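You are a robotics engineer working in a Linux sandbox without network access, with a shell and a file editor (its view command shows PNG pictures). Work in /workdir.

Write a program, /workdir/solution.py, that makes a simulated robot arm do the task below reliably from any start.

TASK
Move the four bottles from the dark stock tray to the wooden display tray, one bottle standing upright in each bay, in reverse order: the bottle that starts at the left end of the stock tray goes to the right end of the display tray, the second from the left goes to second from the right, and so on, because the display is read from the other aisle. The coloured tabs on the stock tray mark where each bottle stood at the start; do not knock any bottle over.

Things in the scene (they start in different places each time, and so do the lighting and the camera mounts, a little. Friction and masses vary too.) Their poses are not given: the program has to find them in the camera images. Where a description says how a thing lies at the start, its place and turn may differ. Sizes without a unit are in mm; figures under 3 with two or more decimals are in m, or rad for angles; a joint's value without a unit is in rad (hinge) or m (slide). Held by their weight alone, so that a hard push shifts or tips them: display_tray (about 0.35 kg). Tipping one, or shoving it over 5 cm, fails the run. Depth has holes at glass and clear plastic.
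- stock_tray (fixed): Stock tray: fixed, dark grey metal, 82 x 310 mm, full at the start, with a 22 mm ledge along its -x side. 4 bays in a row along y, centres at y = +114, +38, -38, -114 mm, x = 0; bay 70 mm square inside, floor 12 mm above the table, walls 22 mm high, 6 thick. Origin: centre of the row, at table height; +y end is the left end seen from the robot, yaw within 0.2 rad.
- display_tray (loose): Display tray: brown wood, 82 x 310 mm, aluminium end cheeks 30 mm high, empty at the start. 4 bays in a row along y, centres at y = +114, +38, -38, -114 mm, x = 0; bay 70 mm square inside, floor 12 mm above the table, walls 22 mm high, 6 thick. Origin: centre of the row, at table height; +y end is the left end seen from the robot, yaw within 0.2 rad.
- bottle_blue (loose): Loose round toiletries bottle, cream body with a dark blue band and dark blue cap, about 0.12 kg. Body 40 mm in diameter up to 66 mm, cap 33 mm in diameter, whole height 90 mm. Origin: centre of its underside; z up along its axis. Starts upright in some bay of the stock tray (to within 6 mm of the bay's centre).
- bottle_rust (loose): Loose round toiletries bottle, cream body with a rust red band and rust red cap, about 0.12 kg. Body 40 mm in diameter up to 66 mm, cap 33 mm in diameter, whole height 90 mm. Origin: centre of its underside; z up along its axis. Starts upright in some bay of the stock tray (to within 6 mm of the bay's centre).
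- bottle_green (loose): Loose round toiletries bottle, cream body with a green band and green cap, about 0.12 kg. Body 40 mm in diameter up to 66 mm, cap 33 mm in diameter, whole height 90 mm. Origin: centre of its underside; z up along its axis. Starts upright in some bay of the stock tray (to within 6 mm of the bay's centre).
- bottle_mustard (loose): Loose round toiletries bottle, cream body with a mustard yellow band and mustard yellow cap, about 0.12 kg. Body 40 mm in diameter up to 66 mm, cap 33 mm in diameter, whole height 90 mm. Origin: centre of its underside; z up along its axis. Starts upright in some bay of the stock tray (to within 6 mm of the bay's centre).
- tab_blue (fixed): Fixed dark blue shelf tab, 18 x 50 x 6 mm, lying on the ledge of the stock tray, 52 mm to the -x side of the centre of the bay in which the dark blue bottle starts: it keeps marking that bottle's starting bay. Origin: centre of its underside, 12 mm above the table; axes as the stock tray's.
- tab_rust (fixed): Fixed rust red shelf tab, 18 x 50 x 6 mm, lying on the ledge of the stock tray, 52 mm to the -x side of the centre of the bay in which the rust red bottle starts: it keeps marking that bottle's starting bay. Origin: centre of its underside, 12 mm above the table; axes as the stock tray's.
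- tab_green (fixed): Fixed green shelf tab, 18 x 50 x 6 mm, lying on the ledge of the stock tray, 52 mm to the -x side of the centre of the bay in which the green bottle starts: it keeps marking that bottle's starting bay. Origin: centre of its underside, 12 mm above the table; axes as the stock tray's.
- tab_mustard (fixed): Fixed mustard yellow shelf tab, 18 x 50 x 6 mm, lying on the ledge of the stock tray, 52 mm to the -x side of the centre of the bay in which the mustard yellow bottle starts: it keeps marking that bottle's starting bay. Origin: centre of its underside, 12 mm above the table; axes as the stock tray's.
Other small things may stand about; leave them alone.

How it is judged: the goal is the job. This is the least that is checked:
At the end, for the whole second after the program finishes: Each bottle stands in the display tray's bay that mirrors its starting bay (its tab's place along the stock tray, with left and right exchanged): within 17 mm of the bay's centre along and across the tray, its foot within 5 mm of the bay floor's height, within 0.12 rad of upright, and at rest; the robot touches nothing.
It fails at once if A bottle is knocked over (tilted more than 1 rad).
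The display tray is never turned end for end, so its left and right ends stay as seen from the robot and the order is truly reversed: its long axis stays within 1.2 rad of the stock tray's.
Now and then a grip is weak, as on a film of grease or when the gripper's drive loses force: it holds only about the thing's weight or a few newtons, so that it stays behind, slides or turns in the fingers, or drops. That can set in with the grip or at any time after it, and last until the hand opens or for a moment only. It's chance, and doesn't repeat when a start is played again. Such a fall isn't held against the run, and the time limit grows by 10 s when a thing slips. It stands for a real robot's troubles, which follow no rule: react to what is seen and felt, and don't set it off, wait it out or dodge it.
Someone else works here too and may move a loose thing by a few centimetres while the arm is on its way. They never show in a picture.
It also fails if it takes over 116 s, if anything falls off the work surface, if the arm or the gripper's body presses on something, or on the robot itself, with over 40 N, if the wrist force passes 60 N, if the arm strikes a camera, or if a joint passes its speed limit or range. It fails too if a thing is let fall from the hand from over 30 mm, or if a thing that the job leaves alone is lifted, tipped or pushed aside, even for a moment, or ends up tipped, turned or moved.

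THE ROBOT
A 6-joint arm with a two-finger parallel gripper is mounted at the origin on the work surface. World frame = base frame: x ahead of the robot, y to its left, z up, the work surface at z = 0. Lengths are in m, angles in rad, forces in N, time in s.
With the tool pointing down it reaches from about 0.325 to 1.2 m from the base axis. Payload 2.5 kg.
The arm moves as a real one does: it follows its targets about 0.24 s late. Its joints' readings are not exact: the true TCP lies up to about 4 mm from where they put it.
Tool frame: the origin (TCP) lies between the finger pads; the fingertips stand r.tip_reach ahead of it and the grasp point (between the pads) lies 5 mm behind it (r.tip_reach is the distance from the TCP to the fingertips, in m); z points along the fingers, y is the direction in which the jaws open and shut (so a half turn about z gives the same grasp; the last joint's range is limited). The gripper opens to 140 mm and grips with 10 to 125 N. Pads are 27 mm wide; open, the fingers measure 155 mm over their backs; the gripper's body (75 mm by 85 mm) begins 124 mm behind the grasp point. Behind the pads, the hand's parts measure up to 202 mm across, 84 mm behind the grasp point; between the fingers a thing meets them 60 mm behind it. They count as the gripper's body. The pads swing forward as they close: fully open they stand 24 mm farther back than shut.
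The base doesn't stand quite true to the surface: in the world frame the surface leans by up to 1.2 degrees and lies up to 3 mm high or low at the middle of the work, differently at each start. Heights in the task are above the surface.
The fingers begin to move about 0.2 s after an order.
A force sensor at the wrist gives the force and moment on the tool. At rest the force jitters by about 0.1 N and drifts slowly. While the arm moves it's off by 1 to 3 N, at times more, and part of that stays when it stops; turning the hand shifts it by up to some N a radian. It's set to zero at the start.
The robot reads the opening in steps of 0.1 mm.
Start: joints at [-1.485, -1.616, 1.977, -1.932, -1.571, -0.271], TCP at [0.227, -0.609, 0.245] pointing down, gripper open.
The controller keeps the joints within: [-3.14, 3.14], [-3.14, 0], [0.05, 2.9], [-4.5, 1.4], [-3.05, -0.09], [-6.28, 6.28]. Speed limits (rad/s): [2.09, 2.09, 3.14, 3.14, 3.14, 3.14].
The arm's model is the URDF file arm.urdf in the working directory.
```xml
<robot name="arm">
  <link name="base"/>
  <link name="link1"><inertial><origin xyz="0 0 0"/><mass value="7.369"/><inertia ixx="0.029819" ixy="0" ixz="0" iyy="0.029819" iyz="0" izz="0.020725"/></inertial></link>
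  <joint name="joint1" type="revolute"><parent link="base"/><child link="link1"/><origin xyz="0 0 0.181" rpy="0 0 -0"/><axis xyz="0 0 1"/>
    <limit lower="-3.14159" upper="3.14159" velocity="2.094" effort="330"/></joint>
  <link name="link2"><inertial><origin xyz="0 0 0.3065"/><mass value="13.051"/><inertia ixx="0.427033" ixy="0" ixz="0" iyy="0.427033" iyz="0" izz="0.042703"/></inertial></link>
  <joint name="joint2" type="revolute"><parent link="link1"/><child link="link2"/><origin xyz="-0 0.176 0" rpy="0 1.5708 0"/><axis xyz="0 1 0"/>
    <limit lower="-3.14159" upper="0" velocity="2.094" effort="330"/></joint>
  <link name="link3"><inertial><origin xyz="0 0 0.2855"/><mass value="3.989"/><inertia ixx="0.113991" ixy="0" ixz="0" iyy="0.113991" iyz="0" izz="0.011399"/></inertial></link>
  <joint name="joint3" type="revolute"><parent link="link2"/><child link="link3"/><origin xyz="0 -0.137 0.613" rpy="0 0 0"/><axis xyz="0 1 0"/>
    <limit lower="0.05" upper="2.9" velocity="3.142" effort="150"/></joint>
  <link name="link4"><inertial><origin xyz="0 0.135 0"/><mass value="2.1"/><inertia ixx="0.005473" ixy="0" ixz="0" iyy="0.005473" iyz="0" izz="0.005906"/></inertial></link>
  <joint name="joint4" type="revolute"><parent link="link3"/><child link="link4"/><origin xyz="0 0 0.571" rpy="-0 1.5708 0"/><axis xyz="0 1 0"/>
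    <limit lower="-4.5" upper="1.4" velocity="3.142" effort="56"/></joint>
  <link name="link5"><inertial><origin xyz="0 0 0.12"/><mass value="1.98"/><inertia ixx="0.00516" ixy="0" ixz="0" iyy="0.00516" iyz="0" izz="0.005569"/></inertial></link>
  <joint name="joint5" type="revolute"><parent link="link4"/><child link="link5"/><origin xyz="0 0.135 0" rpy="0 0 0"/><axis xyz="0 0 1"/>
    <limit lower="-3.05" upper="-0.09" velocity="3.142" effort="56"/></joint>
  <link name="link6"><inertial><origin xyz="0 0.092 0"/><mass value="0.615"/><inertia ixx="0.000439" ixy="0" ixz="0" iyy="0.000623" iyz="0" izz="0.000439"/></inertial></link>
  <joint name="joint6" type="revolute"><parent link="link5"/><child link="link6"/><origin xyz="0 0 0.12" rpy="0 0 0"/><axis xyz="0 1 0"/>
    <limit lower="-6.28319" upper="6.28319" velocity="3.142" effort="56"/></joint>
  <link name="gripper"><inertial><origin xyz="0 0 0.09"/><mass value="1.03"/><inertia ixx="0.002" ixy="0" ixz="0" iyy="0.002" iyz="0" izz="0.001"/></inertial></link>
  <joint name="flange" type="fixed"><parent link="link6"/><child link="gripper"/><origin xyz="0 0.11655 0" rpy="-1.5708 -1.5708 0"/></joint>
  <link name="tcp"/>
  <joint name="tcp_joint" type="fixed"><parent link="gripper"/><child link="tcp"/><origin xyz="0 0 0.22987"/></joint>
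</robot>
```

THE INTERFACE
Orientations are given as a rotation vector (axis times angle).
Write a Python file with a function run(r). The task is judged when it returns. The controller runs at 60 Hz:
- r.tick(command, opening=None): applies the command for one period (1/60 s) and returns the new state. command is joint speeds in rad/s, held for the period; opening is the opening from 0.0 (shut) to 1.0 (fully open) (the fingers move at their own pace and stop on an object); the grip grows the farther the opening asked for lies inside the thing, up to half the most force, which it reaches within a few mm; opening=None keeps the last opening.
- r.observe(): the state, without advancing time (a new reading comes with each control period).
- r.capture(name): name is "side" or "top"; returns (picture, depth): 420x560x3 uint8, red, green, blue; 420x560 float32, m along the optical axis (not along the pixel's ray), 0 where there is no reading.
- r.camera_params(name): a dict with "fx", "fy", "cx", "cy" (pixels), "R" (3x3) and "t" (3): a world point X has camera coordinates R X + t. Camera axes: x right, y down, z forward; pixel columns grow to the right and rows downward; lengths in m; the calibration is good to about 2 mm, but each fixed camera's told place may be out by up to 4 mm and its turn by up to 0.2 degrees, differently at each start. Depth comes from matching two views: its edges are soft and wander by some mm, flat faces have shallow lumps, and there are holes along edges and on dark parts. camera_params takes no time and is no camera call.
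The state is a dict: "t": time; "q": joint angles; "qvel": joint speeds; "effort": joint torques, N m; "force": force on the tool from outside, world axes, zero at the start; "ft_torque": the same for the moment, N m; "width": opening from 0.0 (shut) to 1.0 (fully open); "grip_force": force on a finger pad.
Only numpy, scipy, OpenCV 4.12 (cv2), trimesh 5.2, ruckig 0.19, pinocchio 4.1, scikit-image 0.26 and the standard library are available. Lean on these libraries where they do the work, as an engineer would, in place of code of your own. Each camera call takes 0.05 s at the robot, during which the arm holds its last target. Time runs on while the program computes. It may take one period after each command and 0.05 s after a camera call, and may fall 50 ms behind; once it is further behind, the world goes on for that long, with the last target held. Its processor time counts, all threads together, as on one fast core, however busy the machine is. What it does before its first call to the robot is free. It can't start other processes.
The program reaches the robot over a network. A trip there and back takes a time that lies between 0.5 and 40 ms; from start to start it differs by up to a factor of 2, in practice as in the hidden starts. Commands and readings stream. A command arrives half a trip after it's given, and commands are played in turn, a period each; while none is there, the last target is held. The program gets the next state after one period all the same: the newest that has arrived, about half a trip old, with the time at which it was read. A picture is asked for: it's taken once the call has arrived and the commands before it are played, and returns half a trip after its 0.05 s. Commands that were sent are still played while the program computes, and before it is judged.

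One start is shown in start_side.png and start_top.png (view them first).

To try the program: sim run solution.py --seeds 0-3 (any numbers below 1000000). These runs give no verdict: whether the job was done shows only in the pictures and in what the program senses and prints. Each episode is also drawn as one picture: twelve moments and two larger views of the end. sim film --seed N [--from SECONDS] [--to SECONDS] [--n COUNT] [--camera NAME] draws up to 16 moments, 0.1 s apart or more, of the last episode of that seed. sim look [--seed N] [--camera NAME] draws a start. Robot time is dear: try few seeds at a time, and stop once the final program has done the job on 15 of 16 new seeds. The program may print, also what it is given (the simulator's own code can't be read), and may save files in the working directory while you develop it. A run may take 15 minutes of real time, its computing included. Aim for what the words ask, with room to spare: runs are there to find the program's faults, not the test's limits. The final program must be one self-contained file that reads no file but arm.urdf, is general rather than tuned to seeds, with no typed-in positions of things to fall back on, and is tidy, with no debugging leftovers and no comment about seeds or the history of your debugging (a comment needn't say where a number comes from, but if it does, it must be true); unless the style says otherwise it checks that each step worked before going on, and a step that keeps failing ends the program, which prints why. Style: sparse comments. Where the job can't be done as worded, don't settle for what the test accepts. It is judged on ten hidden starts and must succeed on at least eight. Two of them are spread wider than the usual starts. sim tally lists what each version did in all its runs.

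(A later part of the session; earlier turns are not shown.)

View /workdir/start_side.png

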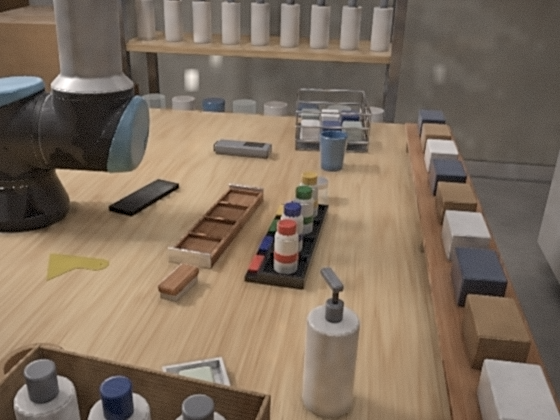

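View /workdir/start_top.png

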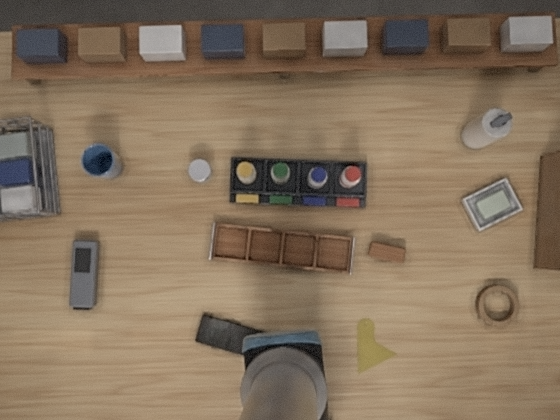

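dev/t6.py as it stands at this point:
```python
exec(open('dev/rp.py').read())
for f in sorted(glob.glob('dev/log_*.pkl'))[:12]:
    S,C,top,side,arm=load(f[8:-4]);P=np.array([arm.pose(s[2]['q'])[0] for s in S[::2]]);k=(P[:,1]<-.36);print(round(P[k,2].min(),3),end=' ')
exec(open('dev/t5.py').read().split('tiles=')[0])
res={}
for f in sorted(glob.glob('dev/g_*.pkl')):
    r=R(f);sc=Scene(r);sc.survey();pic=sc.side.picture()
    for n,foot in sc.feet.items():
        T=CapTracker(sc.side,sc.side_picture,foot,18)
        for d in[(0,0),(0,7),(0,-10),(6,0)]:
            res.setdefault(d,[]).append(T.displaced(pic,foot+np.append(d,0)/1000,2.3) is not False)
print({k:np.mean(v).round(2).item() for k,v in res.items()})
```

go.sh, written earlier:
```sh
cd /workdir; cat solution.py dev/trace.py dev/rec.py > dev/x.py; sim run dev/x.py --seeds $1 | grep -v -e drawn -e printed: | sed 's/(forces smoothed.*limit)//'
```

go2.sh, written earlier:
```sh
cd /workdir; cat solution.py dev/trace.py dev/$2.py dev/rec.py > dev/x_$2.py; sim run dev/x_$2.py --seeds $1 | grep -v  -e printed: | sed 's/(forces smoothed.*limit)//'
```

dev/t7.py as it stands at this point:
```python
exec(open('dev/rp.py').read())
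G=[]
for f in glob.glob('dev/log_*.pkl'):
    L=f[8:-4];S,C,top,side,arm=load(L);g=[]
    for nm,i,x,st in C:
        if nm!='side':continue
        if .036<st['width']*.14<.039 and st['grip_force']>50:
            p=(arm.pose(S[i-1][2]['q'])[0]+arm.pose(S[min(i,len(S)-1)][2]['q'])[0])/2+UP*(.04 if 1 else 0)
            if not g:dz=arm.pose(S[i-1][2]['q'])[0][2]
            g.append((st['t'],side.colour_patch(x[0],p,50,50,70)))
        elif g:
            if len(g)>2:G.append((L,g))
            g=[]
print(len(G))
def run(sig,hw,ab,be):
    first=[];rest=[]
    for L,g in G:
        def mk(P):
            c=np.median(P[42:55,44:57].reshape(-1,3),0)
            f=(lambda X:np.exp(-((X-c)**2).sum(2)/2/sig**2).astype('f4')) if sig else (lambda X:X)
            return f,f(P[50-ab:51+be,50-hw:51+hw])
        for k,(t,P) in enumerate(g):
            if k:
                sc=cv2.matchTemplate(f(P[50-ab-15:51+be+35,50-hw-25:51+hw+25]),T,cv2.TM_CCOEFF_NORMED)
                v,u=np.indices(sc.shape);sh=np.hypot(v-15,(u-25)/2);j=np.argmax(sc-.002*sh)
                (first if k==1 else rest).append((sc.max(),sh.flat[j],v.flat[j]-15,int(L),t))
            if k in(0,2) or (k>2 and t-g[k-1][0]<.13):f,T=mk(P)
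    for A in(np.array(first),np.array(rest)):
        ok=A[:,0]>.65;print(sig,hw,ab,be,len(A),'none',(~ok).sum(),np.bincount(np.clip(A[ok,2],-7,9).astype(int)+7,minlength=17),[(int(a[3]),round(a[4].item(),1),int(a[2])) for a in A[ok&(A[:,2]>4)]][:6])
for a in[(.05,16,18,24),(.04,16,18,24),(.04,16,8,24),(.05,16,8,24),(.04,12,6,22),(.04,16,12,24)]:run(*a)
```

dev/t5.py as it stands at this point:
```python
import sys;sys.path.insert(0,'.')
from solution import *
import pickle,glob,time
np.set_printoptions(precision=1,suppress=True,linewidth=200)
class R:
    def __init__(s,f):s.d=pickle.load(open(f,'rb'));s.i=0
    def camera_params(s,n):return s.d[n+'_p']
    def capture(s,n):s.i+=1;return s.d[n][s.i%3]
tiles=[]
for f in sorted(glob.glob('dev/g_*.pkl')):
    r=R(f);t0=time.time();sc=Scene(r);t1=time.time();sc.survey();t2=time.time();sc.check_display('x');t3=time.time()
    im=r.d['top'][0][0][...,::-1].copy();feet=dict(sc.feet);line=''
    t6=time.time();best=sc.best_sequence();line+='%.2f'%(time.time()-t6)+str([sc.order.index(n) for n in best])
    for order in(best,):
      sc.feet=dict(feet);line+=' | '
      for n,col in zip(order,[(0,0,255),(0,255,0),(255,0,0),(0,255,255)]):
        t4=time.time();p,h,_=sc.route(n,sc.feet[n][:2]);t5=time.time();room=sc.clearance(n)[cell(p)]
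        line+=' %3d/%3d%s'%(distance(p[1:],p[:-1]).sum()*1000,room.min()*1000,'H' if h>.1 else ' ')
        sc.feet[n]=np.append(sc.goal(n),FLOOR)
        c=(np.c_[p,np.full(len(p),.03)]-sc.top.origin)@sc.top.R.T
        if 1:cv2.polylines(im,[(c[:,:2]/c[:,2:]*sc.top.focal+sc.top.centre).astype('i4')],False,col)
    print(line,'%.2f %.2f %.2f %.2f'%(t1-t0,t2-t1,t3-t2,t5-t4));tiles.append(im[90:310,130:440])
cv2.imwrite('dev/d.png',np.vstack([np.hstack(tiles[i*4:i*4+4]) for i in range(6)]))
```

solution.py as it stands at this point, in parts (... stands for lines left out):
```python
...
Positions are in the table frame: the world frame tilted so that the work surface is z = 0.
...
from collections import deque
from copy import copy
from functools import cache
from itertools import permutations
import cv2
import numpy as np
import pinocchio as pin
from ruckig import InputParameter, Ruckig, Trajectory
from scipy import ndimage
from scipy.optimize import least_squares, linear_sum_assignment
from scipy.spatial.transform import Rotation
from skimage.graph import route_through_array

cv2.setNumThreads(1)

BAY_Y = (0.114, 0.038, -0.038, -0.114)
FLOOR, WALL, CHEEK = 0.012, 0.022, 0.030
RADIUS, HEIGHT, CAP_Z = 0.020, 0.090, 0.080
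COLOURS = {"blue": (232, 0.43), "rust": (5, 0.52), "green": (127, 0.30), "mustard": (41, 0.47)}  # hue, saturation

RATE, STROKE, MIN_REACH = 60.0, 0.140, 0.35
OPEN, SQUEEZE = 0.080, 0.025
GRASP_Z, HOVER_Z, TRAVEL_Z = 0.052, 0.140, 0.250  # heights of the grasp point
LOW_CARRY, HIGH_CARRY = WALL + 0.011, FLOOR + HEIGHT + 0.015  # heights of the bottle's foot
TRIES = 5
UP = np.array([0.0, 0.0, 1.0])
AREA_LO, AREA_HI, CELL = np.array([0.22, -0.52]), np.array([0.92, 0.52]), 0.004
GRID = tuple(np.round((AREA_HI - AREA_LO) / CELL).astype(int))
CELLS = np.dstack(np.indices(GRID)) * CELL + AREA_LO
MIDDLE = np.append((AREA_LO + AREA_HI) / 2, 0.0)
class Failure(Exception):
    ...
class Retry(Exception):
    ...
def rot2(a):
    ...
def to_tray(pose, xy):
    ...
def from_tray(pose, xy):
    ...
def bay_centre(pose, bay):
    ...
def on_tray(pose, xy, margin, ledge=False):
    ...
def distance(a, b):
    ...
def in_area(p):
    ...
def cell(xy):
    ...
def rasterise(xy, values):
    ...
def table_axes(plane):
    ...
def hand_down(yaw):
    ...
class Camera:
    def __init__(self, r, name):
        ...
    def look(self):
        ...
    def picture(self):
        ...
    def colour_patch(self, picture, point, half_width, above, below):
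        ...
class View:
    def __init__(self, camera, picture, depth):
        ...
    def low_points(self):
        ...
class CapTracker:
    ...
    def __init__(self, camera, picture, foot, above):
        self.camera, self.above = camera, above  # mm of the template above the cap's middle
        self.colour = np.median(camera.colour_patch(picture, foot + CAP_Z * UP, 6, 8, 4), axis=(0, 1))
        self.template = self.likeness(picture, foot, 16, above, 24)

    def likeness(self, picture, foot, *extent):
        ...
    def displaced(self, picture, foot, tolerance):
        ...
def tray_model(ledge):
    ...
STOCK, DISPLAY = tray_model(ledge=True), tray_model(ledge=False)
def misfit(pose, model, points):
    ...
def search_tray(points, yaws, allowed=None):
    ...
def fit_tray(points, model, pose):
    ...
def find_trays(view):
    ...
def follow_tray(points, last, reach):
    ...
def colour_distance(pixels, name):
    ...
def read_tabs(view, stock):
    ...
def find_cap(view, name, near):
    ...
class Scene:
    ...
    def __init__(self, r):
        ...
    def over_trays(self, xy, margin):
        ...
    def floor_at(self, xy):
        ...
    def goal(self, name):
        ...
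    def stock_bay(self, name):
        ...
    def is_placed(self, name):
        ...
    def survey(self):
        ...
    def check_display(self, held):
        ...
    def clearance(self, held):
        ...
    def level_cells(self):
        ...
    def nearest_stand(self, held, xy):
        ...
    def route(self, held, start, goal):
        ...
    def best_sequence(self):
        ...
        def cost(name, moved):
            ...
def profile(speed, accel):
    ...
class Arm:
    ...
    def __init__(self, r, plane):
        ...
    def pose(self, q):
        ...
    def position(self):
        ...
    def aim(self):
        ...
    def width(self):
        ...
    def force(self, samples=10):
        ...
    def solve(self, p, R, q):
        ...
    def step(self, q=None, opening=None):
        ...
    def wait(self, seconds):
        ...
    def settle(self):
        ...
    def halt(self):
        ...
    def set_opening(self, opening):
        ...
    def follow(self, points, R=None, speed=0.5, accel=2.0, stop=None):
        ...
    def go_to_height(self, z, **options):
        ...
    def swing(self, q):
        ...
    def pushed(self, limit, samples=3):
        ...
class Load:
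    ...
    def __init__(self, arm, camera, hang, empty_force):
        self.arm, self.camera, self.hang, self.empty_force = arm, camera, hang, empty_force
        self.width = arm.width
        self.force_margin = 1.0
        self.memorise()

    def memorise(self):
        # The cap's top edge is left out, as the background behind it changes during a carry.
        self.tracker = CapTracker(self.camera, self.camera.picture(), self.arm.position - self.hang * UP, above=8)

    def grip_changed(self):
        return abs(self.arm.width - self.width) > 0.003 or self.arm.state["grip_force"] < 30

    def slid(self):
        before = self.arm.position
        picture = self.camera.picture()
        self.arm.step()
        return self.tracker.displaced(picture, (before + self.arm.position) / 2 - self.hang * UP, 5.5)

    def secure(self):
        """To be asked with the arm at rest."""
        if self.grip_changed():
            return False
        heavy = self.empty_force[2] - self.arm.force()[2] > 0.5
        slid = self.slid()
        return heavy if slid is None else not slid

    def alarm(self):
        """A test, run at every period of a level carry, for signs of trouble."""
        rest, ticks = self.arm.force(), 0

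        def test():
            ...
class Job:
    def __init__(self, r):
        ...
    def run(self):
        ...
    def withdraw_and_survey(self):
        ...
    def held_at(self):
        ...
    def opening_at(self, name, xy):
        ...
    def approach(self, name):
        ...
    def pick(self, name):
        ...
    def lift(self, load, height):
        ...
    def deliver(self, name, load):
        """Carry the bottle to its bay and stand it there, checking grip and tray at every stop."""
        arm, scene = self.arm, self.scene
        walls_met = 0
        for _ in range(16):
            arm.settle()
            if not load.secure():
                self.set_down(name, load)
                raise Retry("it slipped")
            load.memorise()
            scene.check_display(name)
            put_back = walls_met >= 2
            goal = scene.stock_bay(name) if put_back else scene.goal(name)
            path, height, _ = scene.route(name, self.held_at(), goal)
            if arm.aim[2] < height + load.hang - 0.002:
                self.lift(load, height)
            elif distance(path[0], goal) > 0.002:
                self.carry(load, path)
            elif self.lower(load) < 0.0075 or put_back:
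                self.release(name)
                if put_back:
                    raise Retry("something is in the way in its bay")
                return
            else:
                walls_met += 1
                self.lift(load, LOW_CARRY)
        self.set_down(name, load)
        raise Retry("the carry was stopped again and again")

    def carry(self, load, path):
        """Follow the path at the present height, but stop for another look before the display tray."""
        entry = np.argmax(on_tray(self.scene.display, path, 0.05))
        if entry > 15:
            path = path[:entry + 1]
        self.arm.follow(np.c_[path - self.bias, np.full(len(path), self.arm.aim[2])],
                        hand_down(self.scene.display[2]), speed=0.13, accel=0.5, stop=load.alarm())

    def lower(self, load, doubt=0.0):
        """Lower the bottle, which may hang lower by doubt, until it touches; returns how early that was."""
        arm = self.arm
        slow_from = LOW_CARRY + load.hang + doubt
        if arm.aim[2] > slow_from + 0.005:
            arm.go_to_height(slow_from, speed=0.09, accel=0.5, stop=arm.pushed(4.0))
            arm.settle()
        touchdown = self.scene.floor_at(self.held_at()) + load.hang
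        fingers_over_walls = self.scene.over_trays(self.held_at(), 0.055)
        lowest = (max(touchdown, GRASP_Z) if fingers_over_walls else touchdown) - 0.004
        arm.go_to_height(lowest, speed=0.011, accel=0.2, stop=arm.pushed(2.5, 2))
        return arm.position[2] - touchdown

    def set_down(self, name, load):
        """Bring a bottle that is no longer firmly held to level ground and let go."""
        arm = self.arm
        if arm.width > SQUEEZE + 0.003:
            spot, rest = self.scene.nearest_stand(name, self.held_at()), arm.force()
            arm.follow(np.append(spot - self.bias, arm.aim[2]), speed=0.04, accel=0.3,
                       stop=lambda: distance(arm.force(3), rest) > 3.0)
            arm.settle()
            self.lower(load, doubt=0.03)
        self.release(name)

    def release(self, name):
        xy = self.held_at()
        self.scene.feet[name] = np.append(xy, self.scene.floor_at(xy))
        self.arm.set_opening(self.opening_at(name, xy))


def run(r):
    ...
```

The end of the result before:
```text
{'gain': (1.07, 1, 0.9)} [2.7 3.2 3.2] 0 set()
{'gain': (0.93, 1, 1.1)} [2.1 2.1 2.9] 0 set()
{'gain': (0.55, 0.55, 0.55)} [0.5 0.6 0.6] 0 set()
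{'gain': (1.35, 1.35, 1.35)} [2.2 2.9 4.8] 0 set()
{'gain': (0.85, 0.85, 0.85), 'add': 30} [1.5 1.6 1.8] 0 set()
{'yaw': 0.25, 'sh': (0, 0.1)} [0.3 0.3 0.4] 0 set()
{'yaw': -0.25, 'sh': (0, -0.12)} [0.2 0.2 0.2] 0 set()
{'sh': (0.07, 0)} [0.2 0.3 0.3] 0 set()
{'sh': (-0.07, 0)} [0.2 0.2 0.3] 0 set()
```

```bash
cd /workdir; sim run solution.py --seeds 200-207 | sed 's/(forces smoothed.*limit)//' | grep -v printed:
```

```text
seed 200: ran (64.27 s, 0.49 s of it while the program computed)
  peaks : {'wrist_N': 11.98, 'joint_speed': 0.69}
    mustard bottle: weak grip; gripping again
    done; distance from the bay's centre: green 4 mm, blue 0 mm, rust 3 mm, mustard 3 mm
seed 201: ran (62.88 s, 0.46 s of it while the program computed)
  peaks : {'wrist_N': 12.43, 'joint_speed': 0.69}
    done; distance from the bay's centre: blue 2 mm, green 2 mm, rust 1 mm, mustard 2 mm
seed 202: ran (60.6 s, 0.47 s of it while the program computed)
  peaks : {'wrist_N': 14.25, 'joint_speed': 0.69}
    green bottle: it slipped; looking again
    green bottle: it slipped; looking again
    green bottle: it slipped; looking again
    green bottle: it slipped; looking again
    green bottle: weak grip; gripping again
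    green bottle: it slipped; looking again
    stopped: the green bottle is not in its bay after 5 tries
seed 203: ran (67.78 s, 0.48 s of it while the program computed)
  peaks : {'wrist_N': 11.74, 'joint_speed': 0.7}
    done; distance from the bay's centre: blue 1 mm, mustard 2 mm, green 2 mm, rust 1 mm
seed 204: ran (66.62 s, 0.46 s of it while the program computed)
  peaks : {'wrist_N': 12.33, 'joint_speed': 0.7}
    done; distance from the bay's centre: rust 2 mm, mustard 2 mm, blue 0 mm, green 2 mm
seed 205: ran (64.0 s, 0.48 s of it while the program computed)
  peaks : {'wrist_N': 13.65, 'joint_speed': 0.69}
    done; distance from the bay's centre: rust 7 mm, green 2 mm, blue 2 mm, mustard 3 mm
seed 206: ran (64.83 s, 0.53 s of it while the program computed)
  peaks : {'wrist_N': 12.76, 'joint_speed': 0.69}
    done; distance from the bay's centre: rust 1 mm, green 0 mm, blue 1 mm, mustard 4 mm
seed 207: ran (63.87 s, 0.53 s of it while the program computed)
  peaks : {'wrist_N': 11.36, 'joint_speed': 0.69}
    done; distance from the bay's centre: rust 8 mm, green 1 mm, mustard 3 mm, blue 3 mm
seed 200 drawn, picture: /workdir/pics/film_66_200.png
seed 201 drawn, picture: /workdir/pics/film_66_201.png
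seed 202 drawn, picture: /workdir/pics/film_66_202.png
seed 203 drawn, picture: /workdir/pics/film_66_203.png
seed 204 drawn, picture: /workdir/pics/film_66_204.png
seed 205 drawn, picture: /workdir/pics/film_66_205.png
seed 206 drawn, picture: /workdir/pics/film_66_206.png
seed 207 drawn, picture: /workdir/pics/film_66_207.png
8 run
```

```bash
cd /workdir; sh dev/go.sh 202
```

View /workdir/pics/film_66_202.png

```text
seed 202: ran (59.69 s, 1.14 s of it while the program computed)
  peaks : {'wrist_N': 13.94, 'joint_speed': 0.69}
    log 494345
    0.4 SURVEY [635,50,132] g[495,134] r[501,60] m[500,-19] b[508,-94]
    6.8   slid=True
    6.8   secure=False wt 1.18 w38.0 g61 [495,134,73]
    green bottle: it slipped; looking again
    12.4 SURVEY [635,50,135] g[493,133] r[501,60] m[500,-18] b[508,-94]
    18.3   slid=True
    18.3   secure=False wt 1.32 w39.0 g30 [493,133,73]
    green bottle: it slipped; looking again
    23.8 SURVEY [635,51,130] g[492,133] r[501,60] m[499,-19] b[508,-94]
    29.8   slid=True
    29.8   secure=False wt 1.25 w38.0 g61 [492,133,73]
    green bottle: it slipped; looking again
    35.2 SURVEY [635,50,133] g[494,134] r[501,60] m[499,-19] b[508,-94]
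    41.2   slid=True
    41.2   secure=False wt 1.18 w38.0 g61 [494,134,73]
    green bottle: it slipped; looking again
    46.7 SURVEY [635,50,133] g[494,134] r[501,60] m[500,-19] b[508,-94]
    52.6   slid=True
    52.6   secure=False wt 1.12 w38.0 g61 [494,134,73]
    green bottle: it slipped; looking again
    58.1 SURVEY [635,51,133] g[494,133] r[501,60] m[500,-18] b[508,-93]
    stopped: the green bottle is not in its bay after 5 tries
1 run
```

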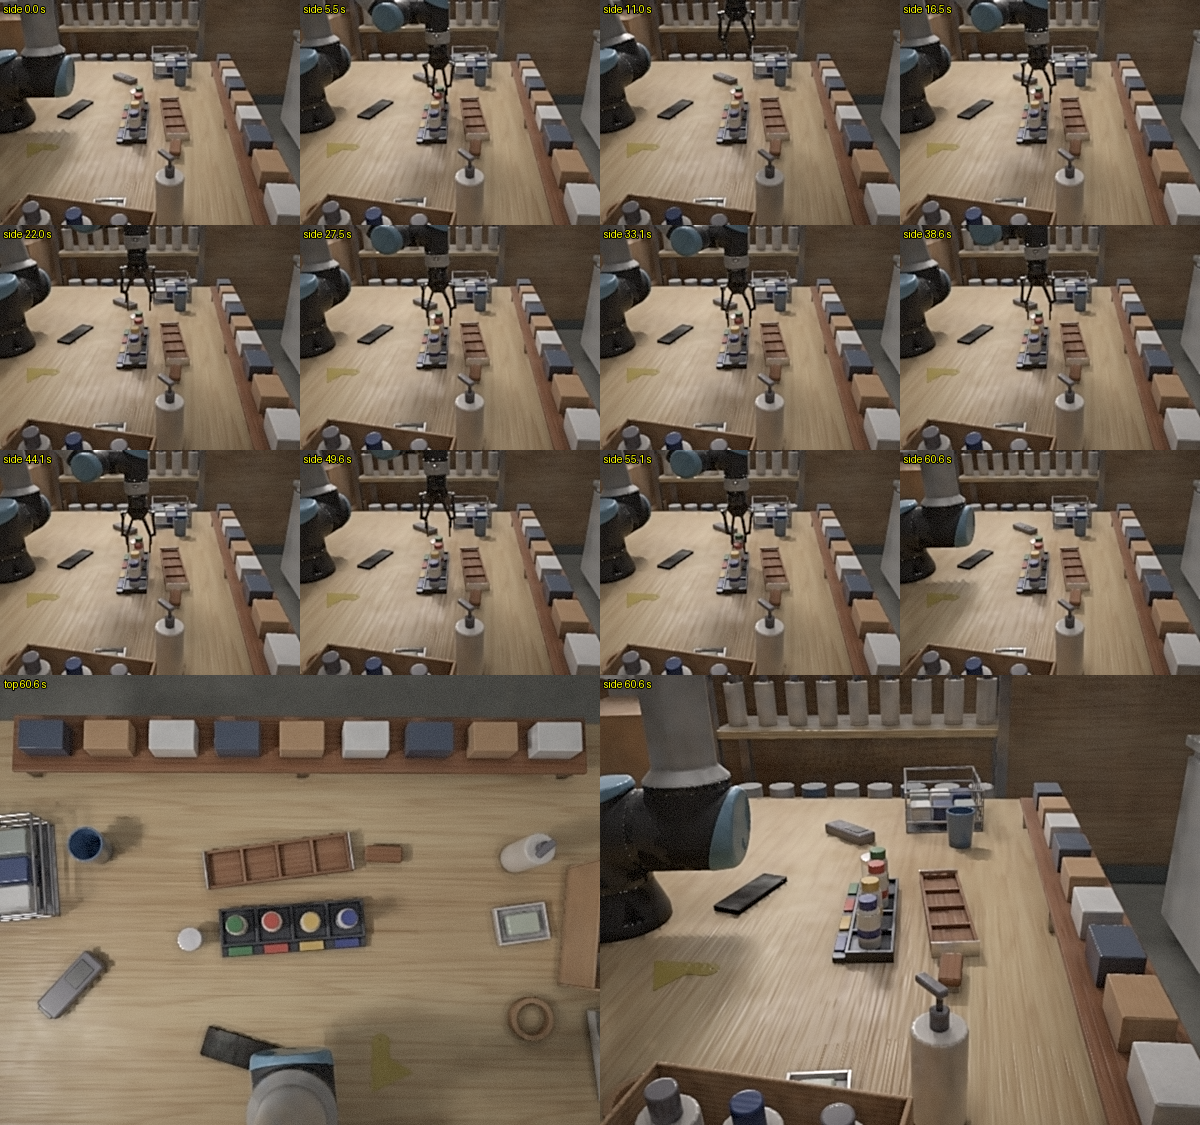

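```bash
cd /workdir; python dev/t7.py | sed -n '4,7p'; python - <<'E'
s=open('solution.py').read()
def rep(a,b):
    global s
    assert s.count(a)==1,a
    s=s.replace(a,b)
a=s.index("        self.memorise()\n");b=s.index("    def grip_changed")
s=s[:a]+'''        self.memorise(above=18)  # until it is lifted, a neighbour may hide the cap's lower edge

    def memorise(self, above=8):
        """By default the cap's top edge is left out, as the background behind it changes during a carry."""
        self.tracker = CapTracker(self.camera, self.camera.picture(), self.arm.position - self.hang * UP, above)

'''+s[b:]
rep('''    def secure(self):
        """To be asked with the arm at rest."""
        if self.grip_changed():
            return False
        heavy = self.empty_force[2] - self.arm.force()[2] > 0.5
        slid = self.slid()
        return heavy if slid is None else not slid
''','''    def felt(self):
        return not self.grip_changed() and self.empty_force[2] - self.arm.force()[2] > 0.5

    def secure(self):
        """To be asked with the arm at rest."""
        if self.grip_changed():
            return False
        slid = self.slid()
        return self.felt() if slid is None else not slid
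''')
rep('''            if not load.secure():
                self.set_down(name, load)
                raise Retry("it slipped")
''','''            if not load.secure() and not self.recover(name, load):
                self.release(name)
                raise Retry("it slipped")
''')
rep('''        self.set_down(name, load)
        raise Retry("the carry was stopped again and again")
''','''        self.set_down(name, load)
        self.release(name)
        raise Retry("the carry was stopped again and again")

    def recover(self, name, load):
        """Set a doubtful load down; lift it again, and return True, if touch shows that it has not slid."""
        felt = load.felt()
        if abs(self.set_down(name, load)) > 0.003 or not felt:
            return False
        self.lift(load, LOW_CARRY)
        self.arm.settle()
        if load.felt():
            return True
        self.set_down(name, load)
        return False
''')
rep('''until it touches; returns how early that was."""''','''until it touches.

        Returns how early that was, or minus infinity if no touch was felt.
        """''')
rep('''        arm.go_to_height(lowest, speed=0.011, accel=0.2, stop=arm.pushed(2.5, 2))
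''','''        if arm.go_to_height(lowest, speed=0.011, accel=0.2, stop=arm.pushed(2.5, 2)):
            return -np.inf
''')
a=s.index('        """Bring a bottle that is no longer');b=s.index("    def release(")
s=s[:a]+'''        """Bring the bottle, if it is still between the fingers, to level ground; returns as lower() does."""
        arm = self.arm
        if arm.width < SQUEEZE + 0.003:
            return -np.inf
        spot, rest = self.scene.nearest_stand(name, self.held_at()), arm.force()
        arm.follow(np.append(spot - self.bias, arm.aim[2]), speed=0.04, accel=0.3,
                   stop=lambda: distance(arm.force(3), rest) > 3.0)
        arm.settle()
        return self.lower(load, doubt=0.03)

'''+s[b:]
open('solution.py','w').write(s)
E
cat > dev/fa.py <<'E'

# fault injection: the camera wrongly reports a slide after the lift of the 2nd and 3rd grips
_F={'n':0,'done':set()}
_i=Load.__init__
def _ii(s,*a):_F['n']+=1;_i(s,*a)
Load.__init__=_ii
_sl=Load.slid
def _s(s):
    x=_sl(s)
    if _F['n'] in(2,3) and _F['n'] not in _F['done']:_F['done'].add(_F['n']);return True
    return x
Load.slid=_s
_wrap(Job,'recover',lambda s,x,*a:f'  recover={x}')
E
sh dev/go2.sh 202 fa
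```

```text
0.04 16 18 24 85 none 0 [ 0  0  0  0  1  0  4 67  9  3  0  1  0  0  0  0  0] []
0.04 16 18 24 1288 none 4 [  1   3   3   2  23  63 175 664 271  59  11   7   2   0   0   0   0] [(581894, 9.7, 5), (716930, 26.7, 5)]
0.04 16 8 24 85 none 0 [ 0  0  0  0  0  1  3 74  5  2  0  0  0  0  0  0  0] []
0.04 16 8 24 1288 none 0 [  0   0   0   2   2  48 212 682 252  71  13   4   1   0   0   0   1] [(716930, 26.7, 5), (682893, 64.3, 21)]
seed 202: ran (75.84 s, 1.74 s of it while the program computed)
  peaks : {'wrist_N': 14.89, 'joint_speed': 0.7}
    log 494345
    0.4 SURVEY [636,50,137] g[494,133] r[502,60] m[501,-18] b[509,-93]
    6.7   slid=True
    6.7   secure=False wt 1.26 w38.0 g61 [494,133,73]
    10.3   recover=True
    19.6 SURVEY [635,50,132] g*[-1,2] r[501,59] m[499,-18] b[508,-94]
    25.5   secure=False wt 1.45 w38.0 g61 [502,59,73]
    29.3   recover=True
    37.2 SURVEY [635,51,136] g*[-1,1] r*[1,3] m[499,-18] b[508,-95]
    43.0   secure=False wt 1.21 w38.0 g61 [500,-18,73]
    46.9   recover=True
    56.2 SURVEY [636,51,132] g*[-1,0] r*[0,0] m*[-2,-2] b[508,-94]
    blue bottle: weak grip; gripping again
    74.1 SURVEY [635,50,143] g*[-2,1] r*[0,1] m*[0,-1] b*[3,1]
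    done; distance from the bay's centre: green 2 mm, rust 1 mm, mustard 1 mm, blue 4 mm
seed 202 drawn, picture: /workdir/pics/film_68_202.png
1 run
```

```bash
cd /workdir; cat > dev/t6.py <<'E'
exec(open('dev/rp.py').read())
S,C,top,side,arm=load(494345)
P_=pickle.load(open('dev/log_494345.pkl','rb'))[0]
o=[]
for nm,i,x,st in C:
    if nm=='side' and 5<st['t']<11:
        p=arm.pose(st['q'])[0]+UP*.04
        cc=side.R@(p-side.origin);u,v=cc[:2]/cc[2]*side.focal+side.centre;k=.001*side.focal[0]/cc[2]
        im=cv2.resize(cv2.warpAffine(x[0],np.array([[k,0,u-40*k],[0,k,v-35*k]]),(81,91),flags=17)[...,::-1],None,fx=3,fy=3);cv2.rectangle(im,(34*3,27*3),(46*3,39*3),(255,255,255));o.append(im)
cv2.imwrite('dev/d.png',np.hstack(o[:6]));print(top.plane*1000)
E
python dev/t6.py
```

View /workdir/dev/d.png

```text
[-3.   3.5 -4.1]
```

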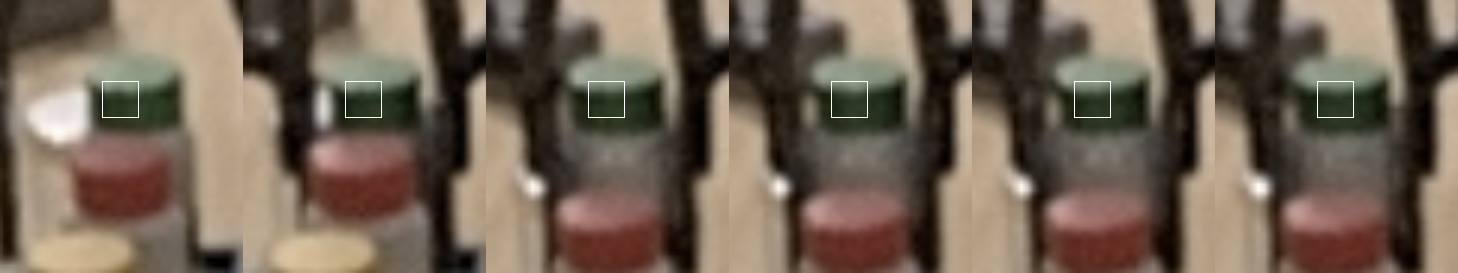

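```bash
cd /workdir; python - <<'E'
s=open('dev/t7.py').read()
s=s.replace("def run(sig,hw,ab,be):","def run(sig,hw,ab,be,sat,dz):").replace("for k,(t,P) in enumerate(g):","for k,(t,P) in enumerate(g):\n            P=np.roll(P,dz,0)")
s=s.replace("c=np.median(P[42:55,44:57].reshape(-1,3),0)","X=P[42:55+3*sat,44:57].reshape(-1,3);d=X.std(1);c=np.median(X[d>=np.quantile(d,.6*sat)],0)")
s=s.replace("if k in(0,2) or (k>2 and t-g[k-1][0]<.13):f,T=mk(P)","if k in(0,2) or (k>2 and t-g[k-1][0]<.13):ab=ab0 if k==0 else 8;f,T=mk(P)").replace("first=[];","ab0=ab;first=[];")
a=s.index("        ok=A")
s=s[:a]+"""        ok=A[:,0]>.65;print((ab0,sat,dz),len(A),'none',(~ok).sum(),'false',(A[ok,1]>5.5).sum(),end='   ')
    print()
for ab in(8,18):
  for sat in(0,1):
    for dz in(-5,0,5):run(.04,16,ab,24,sat,dz)
"""
open('dev/t7b.py','w').write(s)
E
python dev/t7b.py
```

```text
89
(8, 0, -5) 89 none 0 false 0   (8, 0, -5) 1351 none 0 false 0   
(8, 0, 0) 89 none 0 false 0   (8, 0, 0) 1351 none 0 false 3   
(8, 0, 5) 89 none 1 false 2   (8, 0, 5) 1351 none 32 false 6   
(8, 1, -5) 89 none 0 false 0   (8, 1, -5) 1351 none 3 false 1   
(8, 1, 0) 89 none 0 false 0   (8, 1, 0) 1351 none 0 false 0   
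(8, 1, 5) 89 none 0 false 0   (8, 1, 5) 1351 none 10 false 6   
(18, 0, -5) 89 none 0 false 0   (18, 0, -5) 1351 none 0 false 0   
(18, 0, 0) 89 none 0 false 0   (18, 0, 0) 1351 none 0 false 3   
(18, 0, 5) 89 none 2 false 2   (18, 0, 5) 1351 none 32 false 6   
(18, 1, -5) 89 none 0 false 0   (18, 1, -5) 1351 none 3 false 1   
(18, 1, 0) 89 none 0 false 0   (18, 1, 0) 1351 none 0 false 0   
(18, 1, 5) 89 none 0 false 0   (18, 1, 5) 1351 none 10 false 6
```

```bash
cd /workdir; python - <<'E'
s=open('solution.py').read()
def rep(a,b):
    global s
    assert s.count(a)==1,a
    s=s.replace(a,b)
a=s.index("        self.memorise(above=18)");b=s.index("    def grip_changed")
s=s[:a]+'''        self.memorise()

    def memorise(self):
        # The cap's top edge is left out, as the background behind it changes during a carry.
        self.tracker = CapTracker(self.camera, self.camera.picture(), self.arm.position - self.hang * UP, above=8)

'''+s[b:]
rep('''        self.colour = np.median(camera.colour_patch(picture, foot + CAP_Z * UP, 6, 8, 4), axis=(0, 1))
''','''        sample = camera.colour_patch(picture, foot + CAP_Z * UP, 6, 8, 6).reshape(-1, 3)
        saturation = sample.std(axis=1)  # glare can turn part of a cap grey
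        self.colour = np.median(sample[saturation >= np.quantile(saturation, 0.6)], axis=0)
''')
rep("0.020, 0.090, 0.080","0.020, 0.090, 0.078")
open('solution.py','w').write(s)
E
python - <<'E'
exec(open('/workdir/dev/t5.py').read().split('tiles=')[0])
res={}
for f in sorted(glob.glob('dev/g_*.pkl')):
    r=R(f);sc=Scene(r);sc.survey();pic=sc.side.picture()
    for n,foot in sc.feet.items():
        T=CapTracker(sc.side,sc.side_picture,foot,18)
        for d in[(0,0),(0,7),(0,-10),(6,0)]:
            res.setdefault(d,[]).append(T.displaced(pic,foot+np.append(d,0)/1000,2.3) is not False)
print({k:np.mean(v).round(2).item() for k,v in res.items()})
E
sh dev/go.sh 202; sim run solution.py --seeds 300-307 | sed 's/(forces smoothed.*limit)//' | grep -v -e printed: -e drawn
```

```text
{(0, 0): 0.0, (0, 7): 0.9, (0, -10): 1.0, (6, 0): 1.0}
seed 202: ran (62.86 s, 1.72 s of it while the program computed)
  peaks : {'wrist_N': 14.5, 'joint_speed': 0.7}
    log 494345
    0.4 SURVEY [636,50,136] g[495,134] r[501,61] m[500,-18] b[508,-94]
    16.0 SURVEY [636,50,138] g*[-2,0] r[501,61] m[500,-19] b[508,-94]
    29.7 SURVEY [635,51,133] g*[0,-1] r*[1,-1] m[500,-18] b[507,-93]
    44.7 SURVEY [635,50,133] g*[0,0] r*[0,0] m*[1,-1] b[508,-94]
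    61.2 SURVEY [636,50,137] g*[-1,1] r*[1,0] m*[0,-1] b*[2,0]
    done; distance from the bay's centre: green 1 mm, rust 1 mm, mustard 1 mm, blue 2 mm
1 run
seed 300: ran (62.52 s, 0.49 s of it while the program computed)
  peaks : {'wrist_N': 16.19, 'joint_speed': 0.69}
    done; distance from the bay's centre: green 4 mm, mustard 2 mm, rust 3 mm, blue 3 mm
seed 301: ran (70.57 s, 0.53 s of it while the program computed)
  peaks : {'wrist_N': 17.71, 'joint_speed': 0.7}
    done; distance from the bay's centre: blue 2 mm, rust 7 mm, mustard 2 mm, green 1 mm
seed 302: ran (64.99 s, 0.53 s of it while the program computed)
  peaks : {'wrist_N': 16.01, 'joint_speed': 0.7}
    done; distance from the bay's centre: mustard 2 mm, rust 4 mm, blue 1 mm, green 2 mm
seed 303: ran (76.86 s, 0.5 s of it while the program computed)
  peaks : {'wrist_N': 15.36, 'joint_speed': 0.68}
    green bottle: it slipped; looking again
    rust bottle: weak grip; gripping again
    done; distance from the bay's centre: blue 4 mm, green 1 mm, rust 2 mm, mustard 1 mm
seed 304: ran (64.18 s, 0.53 s of it while the program computed)
  peaks : {'wrist_N': 11.92, 'joint_speed': 0.69}
    done; distance from the bay's centre: mustard 3 mm, rust 3 mm, blue 3 mm, green 3 mm
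seed 305: ran (67.05 s, 0.52 s of it while the program computed)
  peaks : {'wrist_N': 14.95, 'joint_speed': 0.69}
    green bottle: weak grip; gripping again
    done; distance from the bay's centre: rust 3 mm, mustard 3 mm, green 2 mm, blue 2 mm
seed 306: ran (69.93 s, 0.51 s of it while the program computed)
  peaks : {'wrist_N': 18.28, 'joint_speed': 0.7}
    rust bottle: weak grip; gripping again
    done; distance from the bay's centre: mustard 2 mm, rust 3 mm, blue 1 mm, green 2 mm
seed 307: ran (62.33 s, 0.47 s of it while the program computed)
  peaks : {'wrist_N': 11.43, 'joint_speed': 0.7}
    done; distance from the bay's centre: rust 4 mm, blue 1 mm, mustard 2 mm, green 2 mm
8 run
```

```bash
cd /workdir; sim run solution.py --seeds 308-315 | sed 's/(forces smoothed.*limit)//' | grep -v -e printed: -e drawn
python - <<'E'
import cv2,glob,numpy as np
T=[]
for s in range(300,316):
    im=cv2.imread(glob.glob(f'pics/film_*_{s}.png')[0])[675+90:675+320,110:490].copy();cv2.putText(im,str(s),(3,15),0,.5,(0,255,255));T.append(im)
cv2.imwrite('dev/d.png',np.vstack([np.hstack(T[i*4:i*4+4]) for i in range(4)]))
E
sim tally; sed -n '/^class Load/,$p' solution.py; awk 'length>120' solution.py
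```

View /workdir/dev/d.png

```text
seed 308: ran (73.31 s, 0.46 s of it while the program computed)
  peaks : {'wrist_N': 18.16, 'joint_speed': 0.7}
    done; distance from the bay's centre: mustard 1 mm, green 1 mm, blue 3 mm, rust 4 mm
seed 309: ran (64.45 s, 0.47 s of it while the program computed)
  peaks : {'wrist_N': 9.79, 'joint_speed': 0.7}
    done; distance from the bay's centre: mustard 2 mm, green 1 mm, blue 2 mm, rust 5 mm
seed 310: ran (66.5 s, 0.45 s of it while the program computed)
  peaks : {'wrist_N': 14.66, 'joint_speed': 0.7}
    done; distance from the bay's centre: green 1 mm, mustard 3 mm, rust 3 mm, blue 1 mm
seed 311: ran (66.58 s, 0.48 s of it while the program computed)
  peaks : {'wrist_N': 15.13, 'joint_speed': 0.7}
    done; distance from the bay's centre: mustard 5 mm, blue 1 mm, rust 1 mm, green 4 mm
seed 312: ran (65.17 s, 0.52 s of it while the program computed)
  peaks : {'wrist_N': 11.12, 'joint_speed': 0.7}
    done; distance from the bay's centre: mustard 4 mm, blue 1 mm, rust 2 mm, green 1 mm
seed 313: ran (62.89 s, 0.53 s of it while the program computed)
  peaks : {'wrist_N': 12.81, 'joint_speed': 0.69}
    done; distance from the bay's centre: mustard 3 mm, blue 1 mm, green 1 mm, rust 4 mm
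seed 314: ran (64.73 s, 0.51 s of it while the program computed)
  peaks : {'wrist_N': 18.08, 'joint_speed': 0.7}
    done; distance from the bay's centre: green 3 mm, rust 1 mm, blue 0 mm, mustard 1 mm
seed 315: ran (64.37 s, 0.48 s of it while the program computed)
  peaks : {'wrist_N': 13.19, 'joint_speed': 0.69}
    done; distance from the bay's centre: mustard 2 mm, blue 1 mm, green 1 mm, rust 3 mm
8 run
versions 1-2: 26 runs
version 3, dev/x.py: 4 runs, on seeds 0-3; peak wrist force 20 N, highest fall 0 mm, largest shift of a thing to be left alone 0 mm
version 4, dev/x.py: 4 runs, on seeds 4-7; peak wrist force 18 N, highest fall 0 mm, largest shift of a thing to be left alone 0 mm
version 5, dev/x.py: 8 runs, on seeds 8-15; peak wrist force 19 N, highest fall 0 mm, largest shift of a thing to be left alone 0 mm
version 6, dev/x_inj.py: 4 runs, on seeds 16-19; peak wrist force 34 N, highest fall 20 mm, largest shift of a thing to be left alone 0 mm
version 7, dev/x_nudge.py: 3 runs, on seeds 20-22; peak wrist force 17 N, highest fall 0 mm, largest shift of a thing to be left alone 0 mm
version 8, dev/x_branch.py: 1 runs, on seeds 23; peak wrist force 13 N, highest fall 0 mm, largest shift of a thing to be left alone 0 mm
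version 9, solution.py: 8 runs, on seeds 100-107; peak wrist force 19 N, highest fall 3 mm, largest shift of a thing to be left alone 0 mm
version 10, solution.py: 8 runs, on seeds 200-207; peak wrist force 14 N, highest fall 0 mm, largest shift of a thing to be left alone 0 mm
version 11, dev/x.py: 1 runs, on seeds 202; peak wrist force 14 N, highest fall 0 mm, largest shift of a thing to be left alone 0 mm
version 12, dev/x_fa.py: 1 runs, on seeds 202; peak wrist force 15 N, highest fall 0 mm, largest shift of a thing to be left alone 0 mm
version 13, dev/x.py: 1 runs, on seeds 202; peak wrist force 14 N, highest fall 0 mm, largest shift of a thing to be left alone 0 mm
version 14, solution.py as it stands: 16 runs, on seeds 300-315; peak wrist force 18 N, highest fall 0 mm, largest shift of a thing to be left alone 0 mm
class Load:
    """Watches a gripped bottle by grip, weight and sight."""

    def __init__(self, arm, camera, hang, empty_force):
        self.arm, self.camera, self.hang, self.empty_force = arm, camera, hang, empty_force
        self.width = arm.width
        self.force_margin = 1.0
        self.memorise()

    def memorise(self):
        # The cap's top edge is left out, as the background behind it changes during a carry.
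        self.tracker = CapTracker(self.camera, self.camera.picture(), self.arm.position - self.hang * UP, above=8)

    def grip_changed(self):
        return abs(self.arm.width - self.width) > 0.003 or self.arm.state["grip_force"] < 30

    def slid(self):
        before = self.arm.position
        picture = self.camera.picture()
        self.arm.step()
        return self.tracker.displaced(picture, (before + self.arm.position) / 2 - self.hang * UP, 5.5)

    def felt(self):
        return not self.grip_changed() and self.empty_force[2] - self.arm.force()[2] > 0.5

    def secure(self):
        """To be asked with the arm at rest."""
        if self.grip_changed():
            return False
        slid = self.slid()
        return self.felt() if slid is None else not slid

    def alarm(self):
        """A test, run at every period of a level carry, for signs of trouble."""
        rest, ticks = self.arm.force(), 0

        def test():
            nonlocal ticks
            ticks += 1
            lighter = self.arm.force()[2] - rest[2] > 0.75 * self.force_margin
            if lighter or distance(self.arm.force(4), rest) > 2.2 * self.force_margin:
                self.force_margin *= 1.25
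                return True
            return self.grip_changed() or (ticks % 14 == 0 and self.slid())
        return test


class Job:
    def __init__(self, r):
        self.scene = Scene(r)
        self.arm = Arm(r, self.scene.plane)
        self.bias = np.zeros(2)  # where the cameras see the hand, less where the joints put it
        self.doubted = None  # last place at which the side camera disagreed with the survey

    def run(self):
        scene = self.scene
        scene.survey()
        sequence = scene.best_sequence()
        tries = dict.fromkeys(sequence, 0)
        while name := next((name for name in sequence if not scene.is_placed(name)), None):
            tries[name] += 1
            if tries[name] > TRIES:
                raise Failure(f"the {name} bottle is not in its bay after {TRIES} tries")
            try:
                self.approach(name)
                self.deliver(name, self.pick(name))
            except Retry as reason:
                print(f"{name} bottle: {reason}; looking again")
                self.withdraw_and_survey()
                continue
            released_at = self.held_at()
            self.withdraw_and_survey()
            if distance(scene.feet[name], released_at) < 0.016:
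                across = rot2(scene.display[2])[:, 0]
                self.bias += 0.7 * across * (across @ (scene.feet[name][:2] - released_at))
        print("done; distance from the bay's centre:",
              ", ".join(f"{name} {1000 * distance(scene.feet[name], scene.goal(name)):.0f} mm" for name in scene.order))

    def withdraw_and_survey(self):
        self.arm.go_to_height(TRAVEL_Z)
        self.arm.swing(self.arm.home)
        self.scene.survey()

    def held_at(self):
        return self.arm.aim[:2] + self.bias

    def opening_at(self, name, xy):
        return np.clip(2 * RADIUS + 2 * self.scene.clearance(name)[cell(xy)], 0.058, OPEN)

    def approach(self, name):
        """Bring the open fingers around the bottle, checking on the way that it is still there."""
        arm, scene = self.arm, self.scene
        foot = scene.feet[name]
        tracker = CapTracker(scene.side, scene.side_picture, foot, above=18)
        confirmed = self.doubted is not None and distance(foot, self.doubted) < 0.003
        tray = scene.display if on_tray(scene.display, foot[:2], 0.0) else scene.stock

        arm.step(opening=self.opening_at(name, foot[:2]))
        arm.swing(arm.solve(np.append(foot[:2] - self.bias, TRAVEL_Z), hand_down(tray[2]), arm.target))
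        for z, speed, stop_force in ((HOVER_Z, 0.4, 12.0), (GRASP_Z, 0.11, 5.0)):
            if not arm.go_to_height(z, speed=speed, accel=1.2, stop=arm.pushed(stop_force)):
                raise Retry("the fingers met something")
            arm.settle()
            if not confirmed and tracker.displaced(scene.side.picture(), foot, 2.3) is not False:
                self.doubted = foot
                raise Retry("it is no longer where it was seen")

    def pick(self, name):
        """Grip and lift the bottle, taking a new grip if this one fails before it is off the ground."""
        arm = self.arm
        for _ in range(3):
            empty_force = arm.force()
            arm.set_opening(SQUEEZE)
            if abs(arm.width - 2 * RADIUS) > 0.005:
                self.release(name)
                raise Retry("the grip missed")
            load = Load(arm, self.scene.side, arm.aim[2] - self.scene.feet[name][2], empty_force)
            self.lift(load, LOW_CARRY)
            if arm.aim[2] > GRASP_Z + 0.003:
                return load
            print(f"{name} bottle: weak grip; gripping again")
            self.release(name)
        raise Retry("the grip stays weak")

    def lift(self, load, height):
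        self.arm.go_to_height(height + load.hang, speed=0.1, accel=0.6, stop=load.grip_changed)

    def deliver(self, name, load):
        """Carry the bottle to its bay and stand it there, checking grip and tray at every stop."""
        arm, scene = self.arm, self.scene
        walls_met = 0
        for _ in range(16):
            arm.settle()
            if not load.secure() and not self.recover(name, load):
                self.release(name)
                raise Retry("it slipped")
            load.memorise()
            scene.check_display(name)
            put_back = walls_met >= 2
            goal = scene.stock_bay(name) if put_back else scene.goal(name)
            path, height, _ = scene.route(name, self.held_at(), goal)
            if arm.aim[2] < height + load.hang - 0.002:
                self.lift(load, height)
            elif distance(path[0], goal) > 0.002:
                self.carry(load, path)
            elif self.lower(load) < 0.0075 or put_back:
                self.release(name)
                if put_back:
                    raise Retry("something is in the way in its bay")
                return
            else:
                walls_met += 1
                self.lift(load, LOW_CARRY)
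        self.set_down(name, load)
        self.release(name)
        raise Retry("the carry was stopped again and again")

    def recover(self, name, load):
        """Set a doubtful load down; lift it again, and return True, if touch shows that it has not slid."""
        felt = load.felt()
        if abs(self.set_down(name, load)) > 0.003 or not felt:
            return False
        self.lift(load, LOW_CARRY)
        self.arm.settle()
        if load.felt():
            return True
        self.set_down(name, load)
        return False

    def carry(self, load, path):
        """Follow the path at the present height, but stop for another look before the display tray."""
        entry = np.argmax(on_tray(self.scene.display, path, 0.05))
        if entry > 15:
            path = path[:entry + 1]
        self.arm.follow(np.c_[path - self.bias, np.full(len(path), self.arm.aim[2])],
                        hand_down(self.scene.display[2]), speed=0.13, accel=0.5, stop=load.alarm())

    def lower(self, load, doubt=0.0):
        """Lower the bottle, which may hang lower by doubt, until it touches.

        Returns how early that was, or minus infinity if no touch was felt.
        """
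        arm = self.arm
        slow_from = LOW_CARRY + load.hang + doubt
        if arm.aim[2] > slow_from + 0.005:
            arm.go_to_height(slow_from, speed=0.09, accel=0.5, stop=arm.pushed(4.0))
            arm.settle()
        touchdown = self.scene.floor_at(self.held_at()) + load.hang
        fingers_over_walls = self.scene.over_trays(self.held_at(), 0.055)
        lowest = (max(touchdown, GRASP_Z) if fingers_over_walls else touchdown) - 0.004
        if arm.go_to_height(lowest, speed=0.011, accel=0.2, stop=arm.pushed(2.5, 2)):
            return -np.inf
        return arm.position[2] - touchdown

    def set_down(self, name, load):
        """Bring the bottle, if it is still between the fingers, to level ground; returns as lower() does."""
        arm = self.arm
        if arm.width < SQUEEZE + 0.003:
            return -np.inf
        spot, rest = self.scene.nearest_stand(name, self.held_at()), arm.force()
        arm.follow(np.append(spot - self.bias, arm.aim[2]), speed=0.04, accel=0.3,
                   stop=lambda: distance(arm.force(3), rest) > 3.0)
        arm.settle()
        return self.lower(load, doubt=0.03)

    def release(self, name):
        xy = self.held_at()
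        self.scene.feet[name] = np.append(xy, self.scene.floor_at(xy))
        self.arm.set_opening(self.opening_at(name, xy))


def run(r):
    try:
        Job(r).run()
    except Failure as reason:
        print(f"stopped: {reason}")
```

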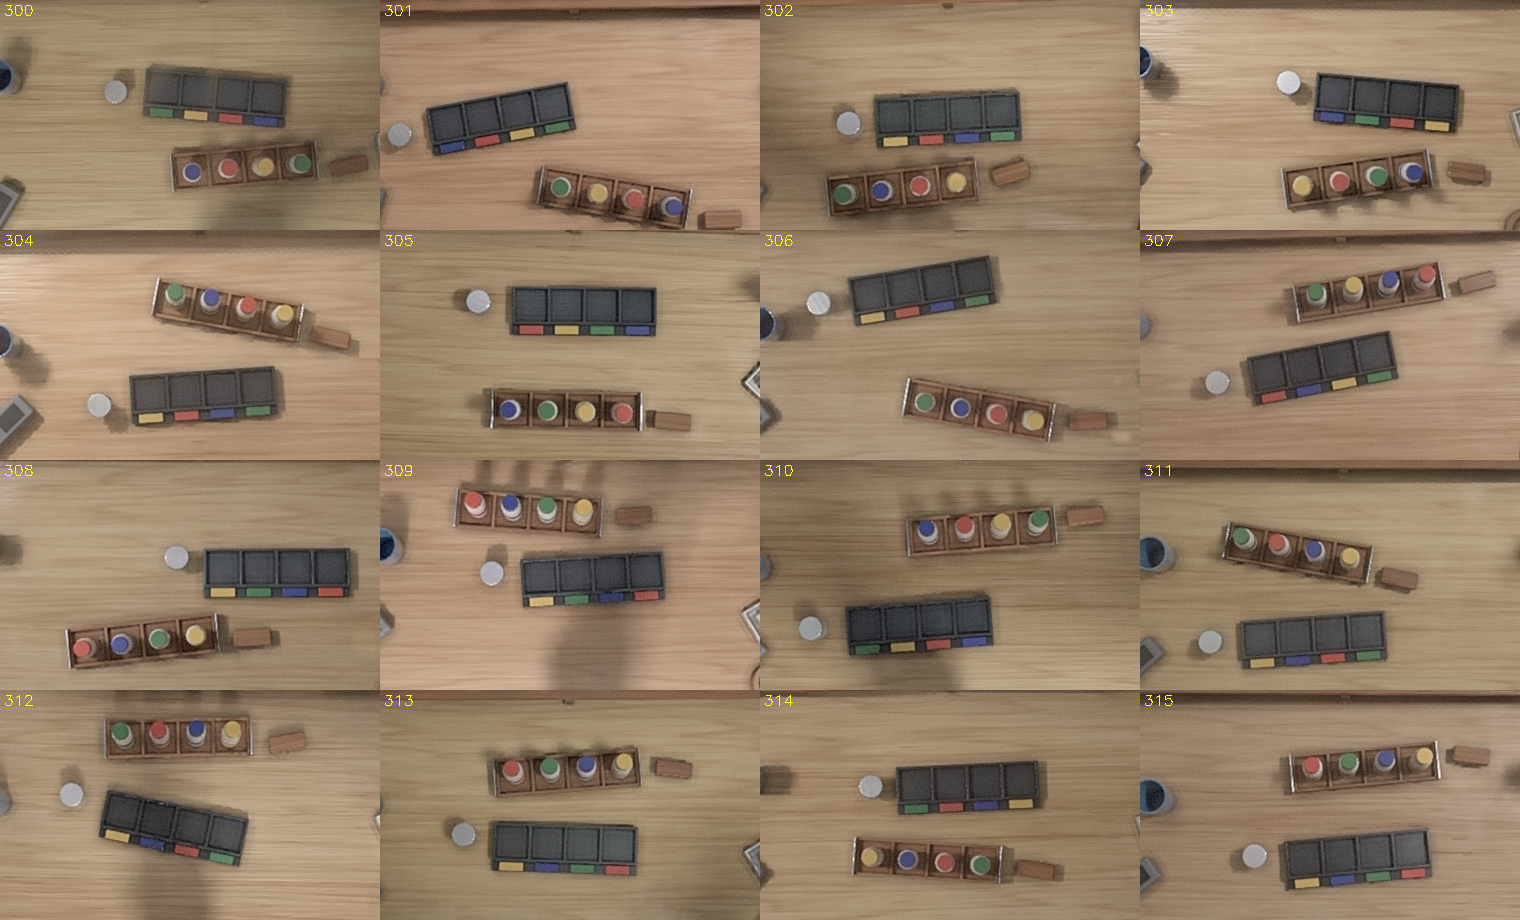

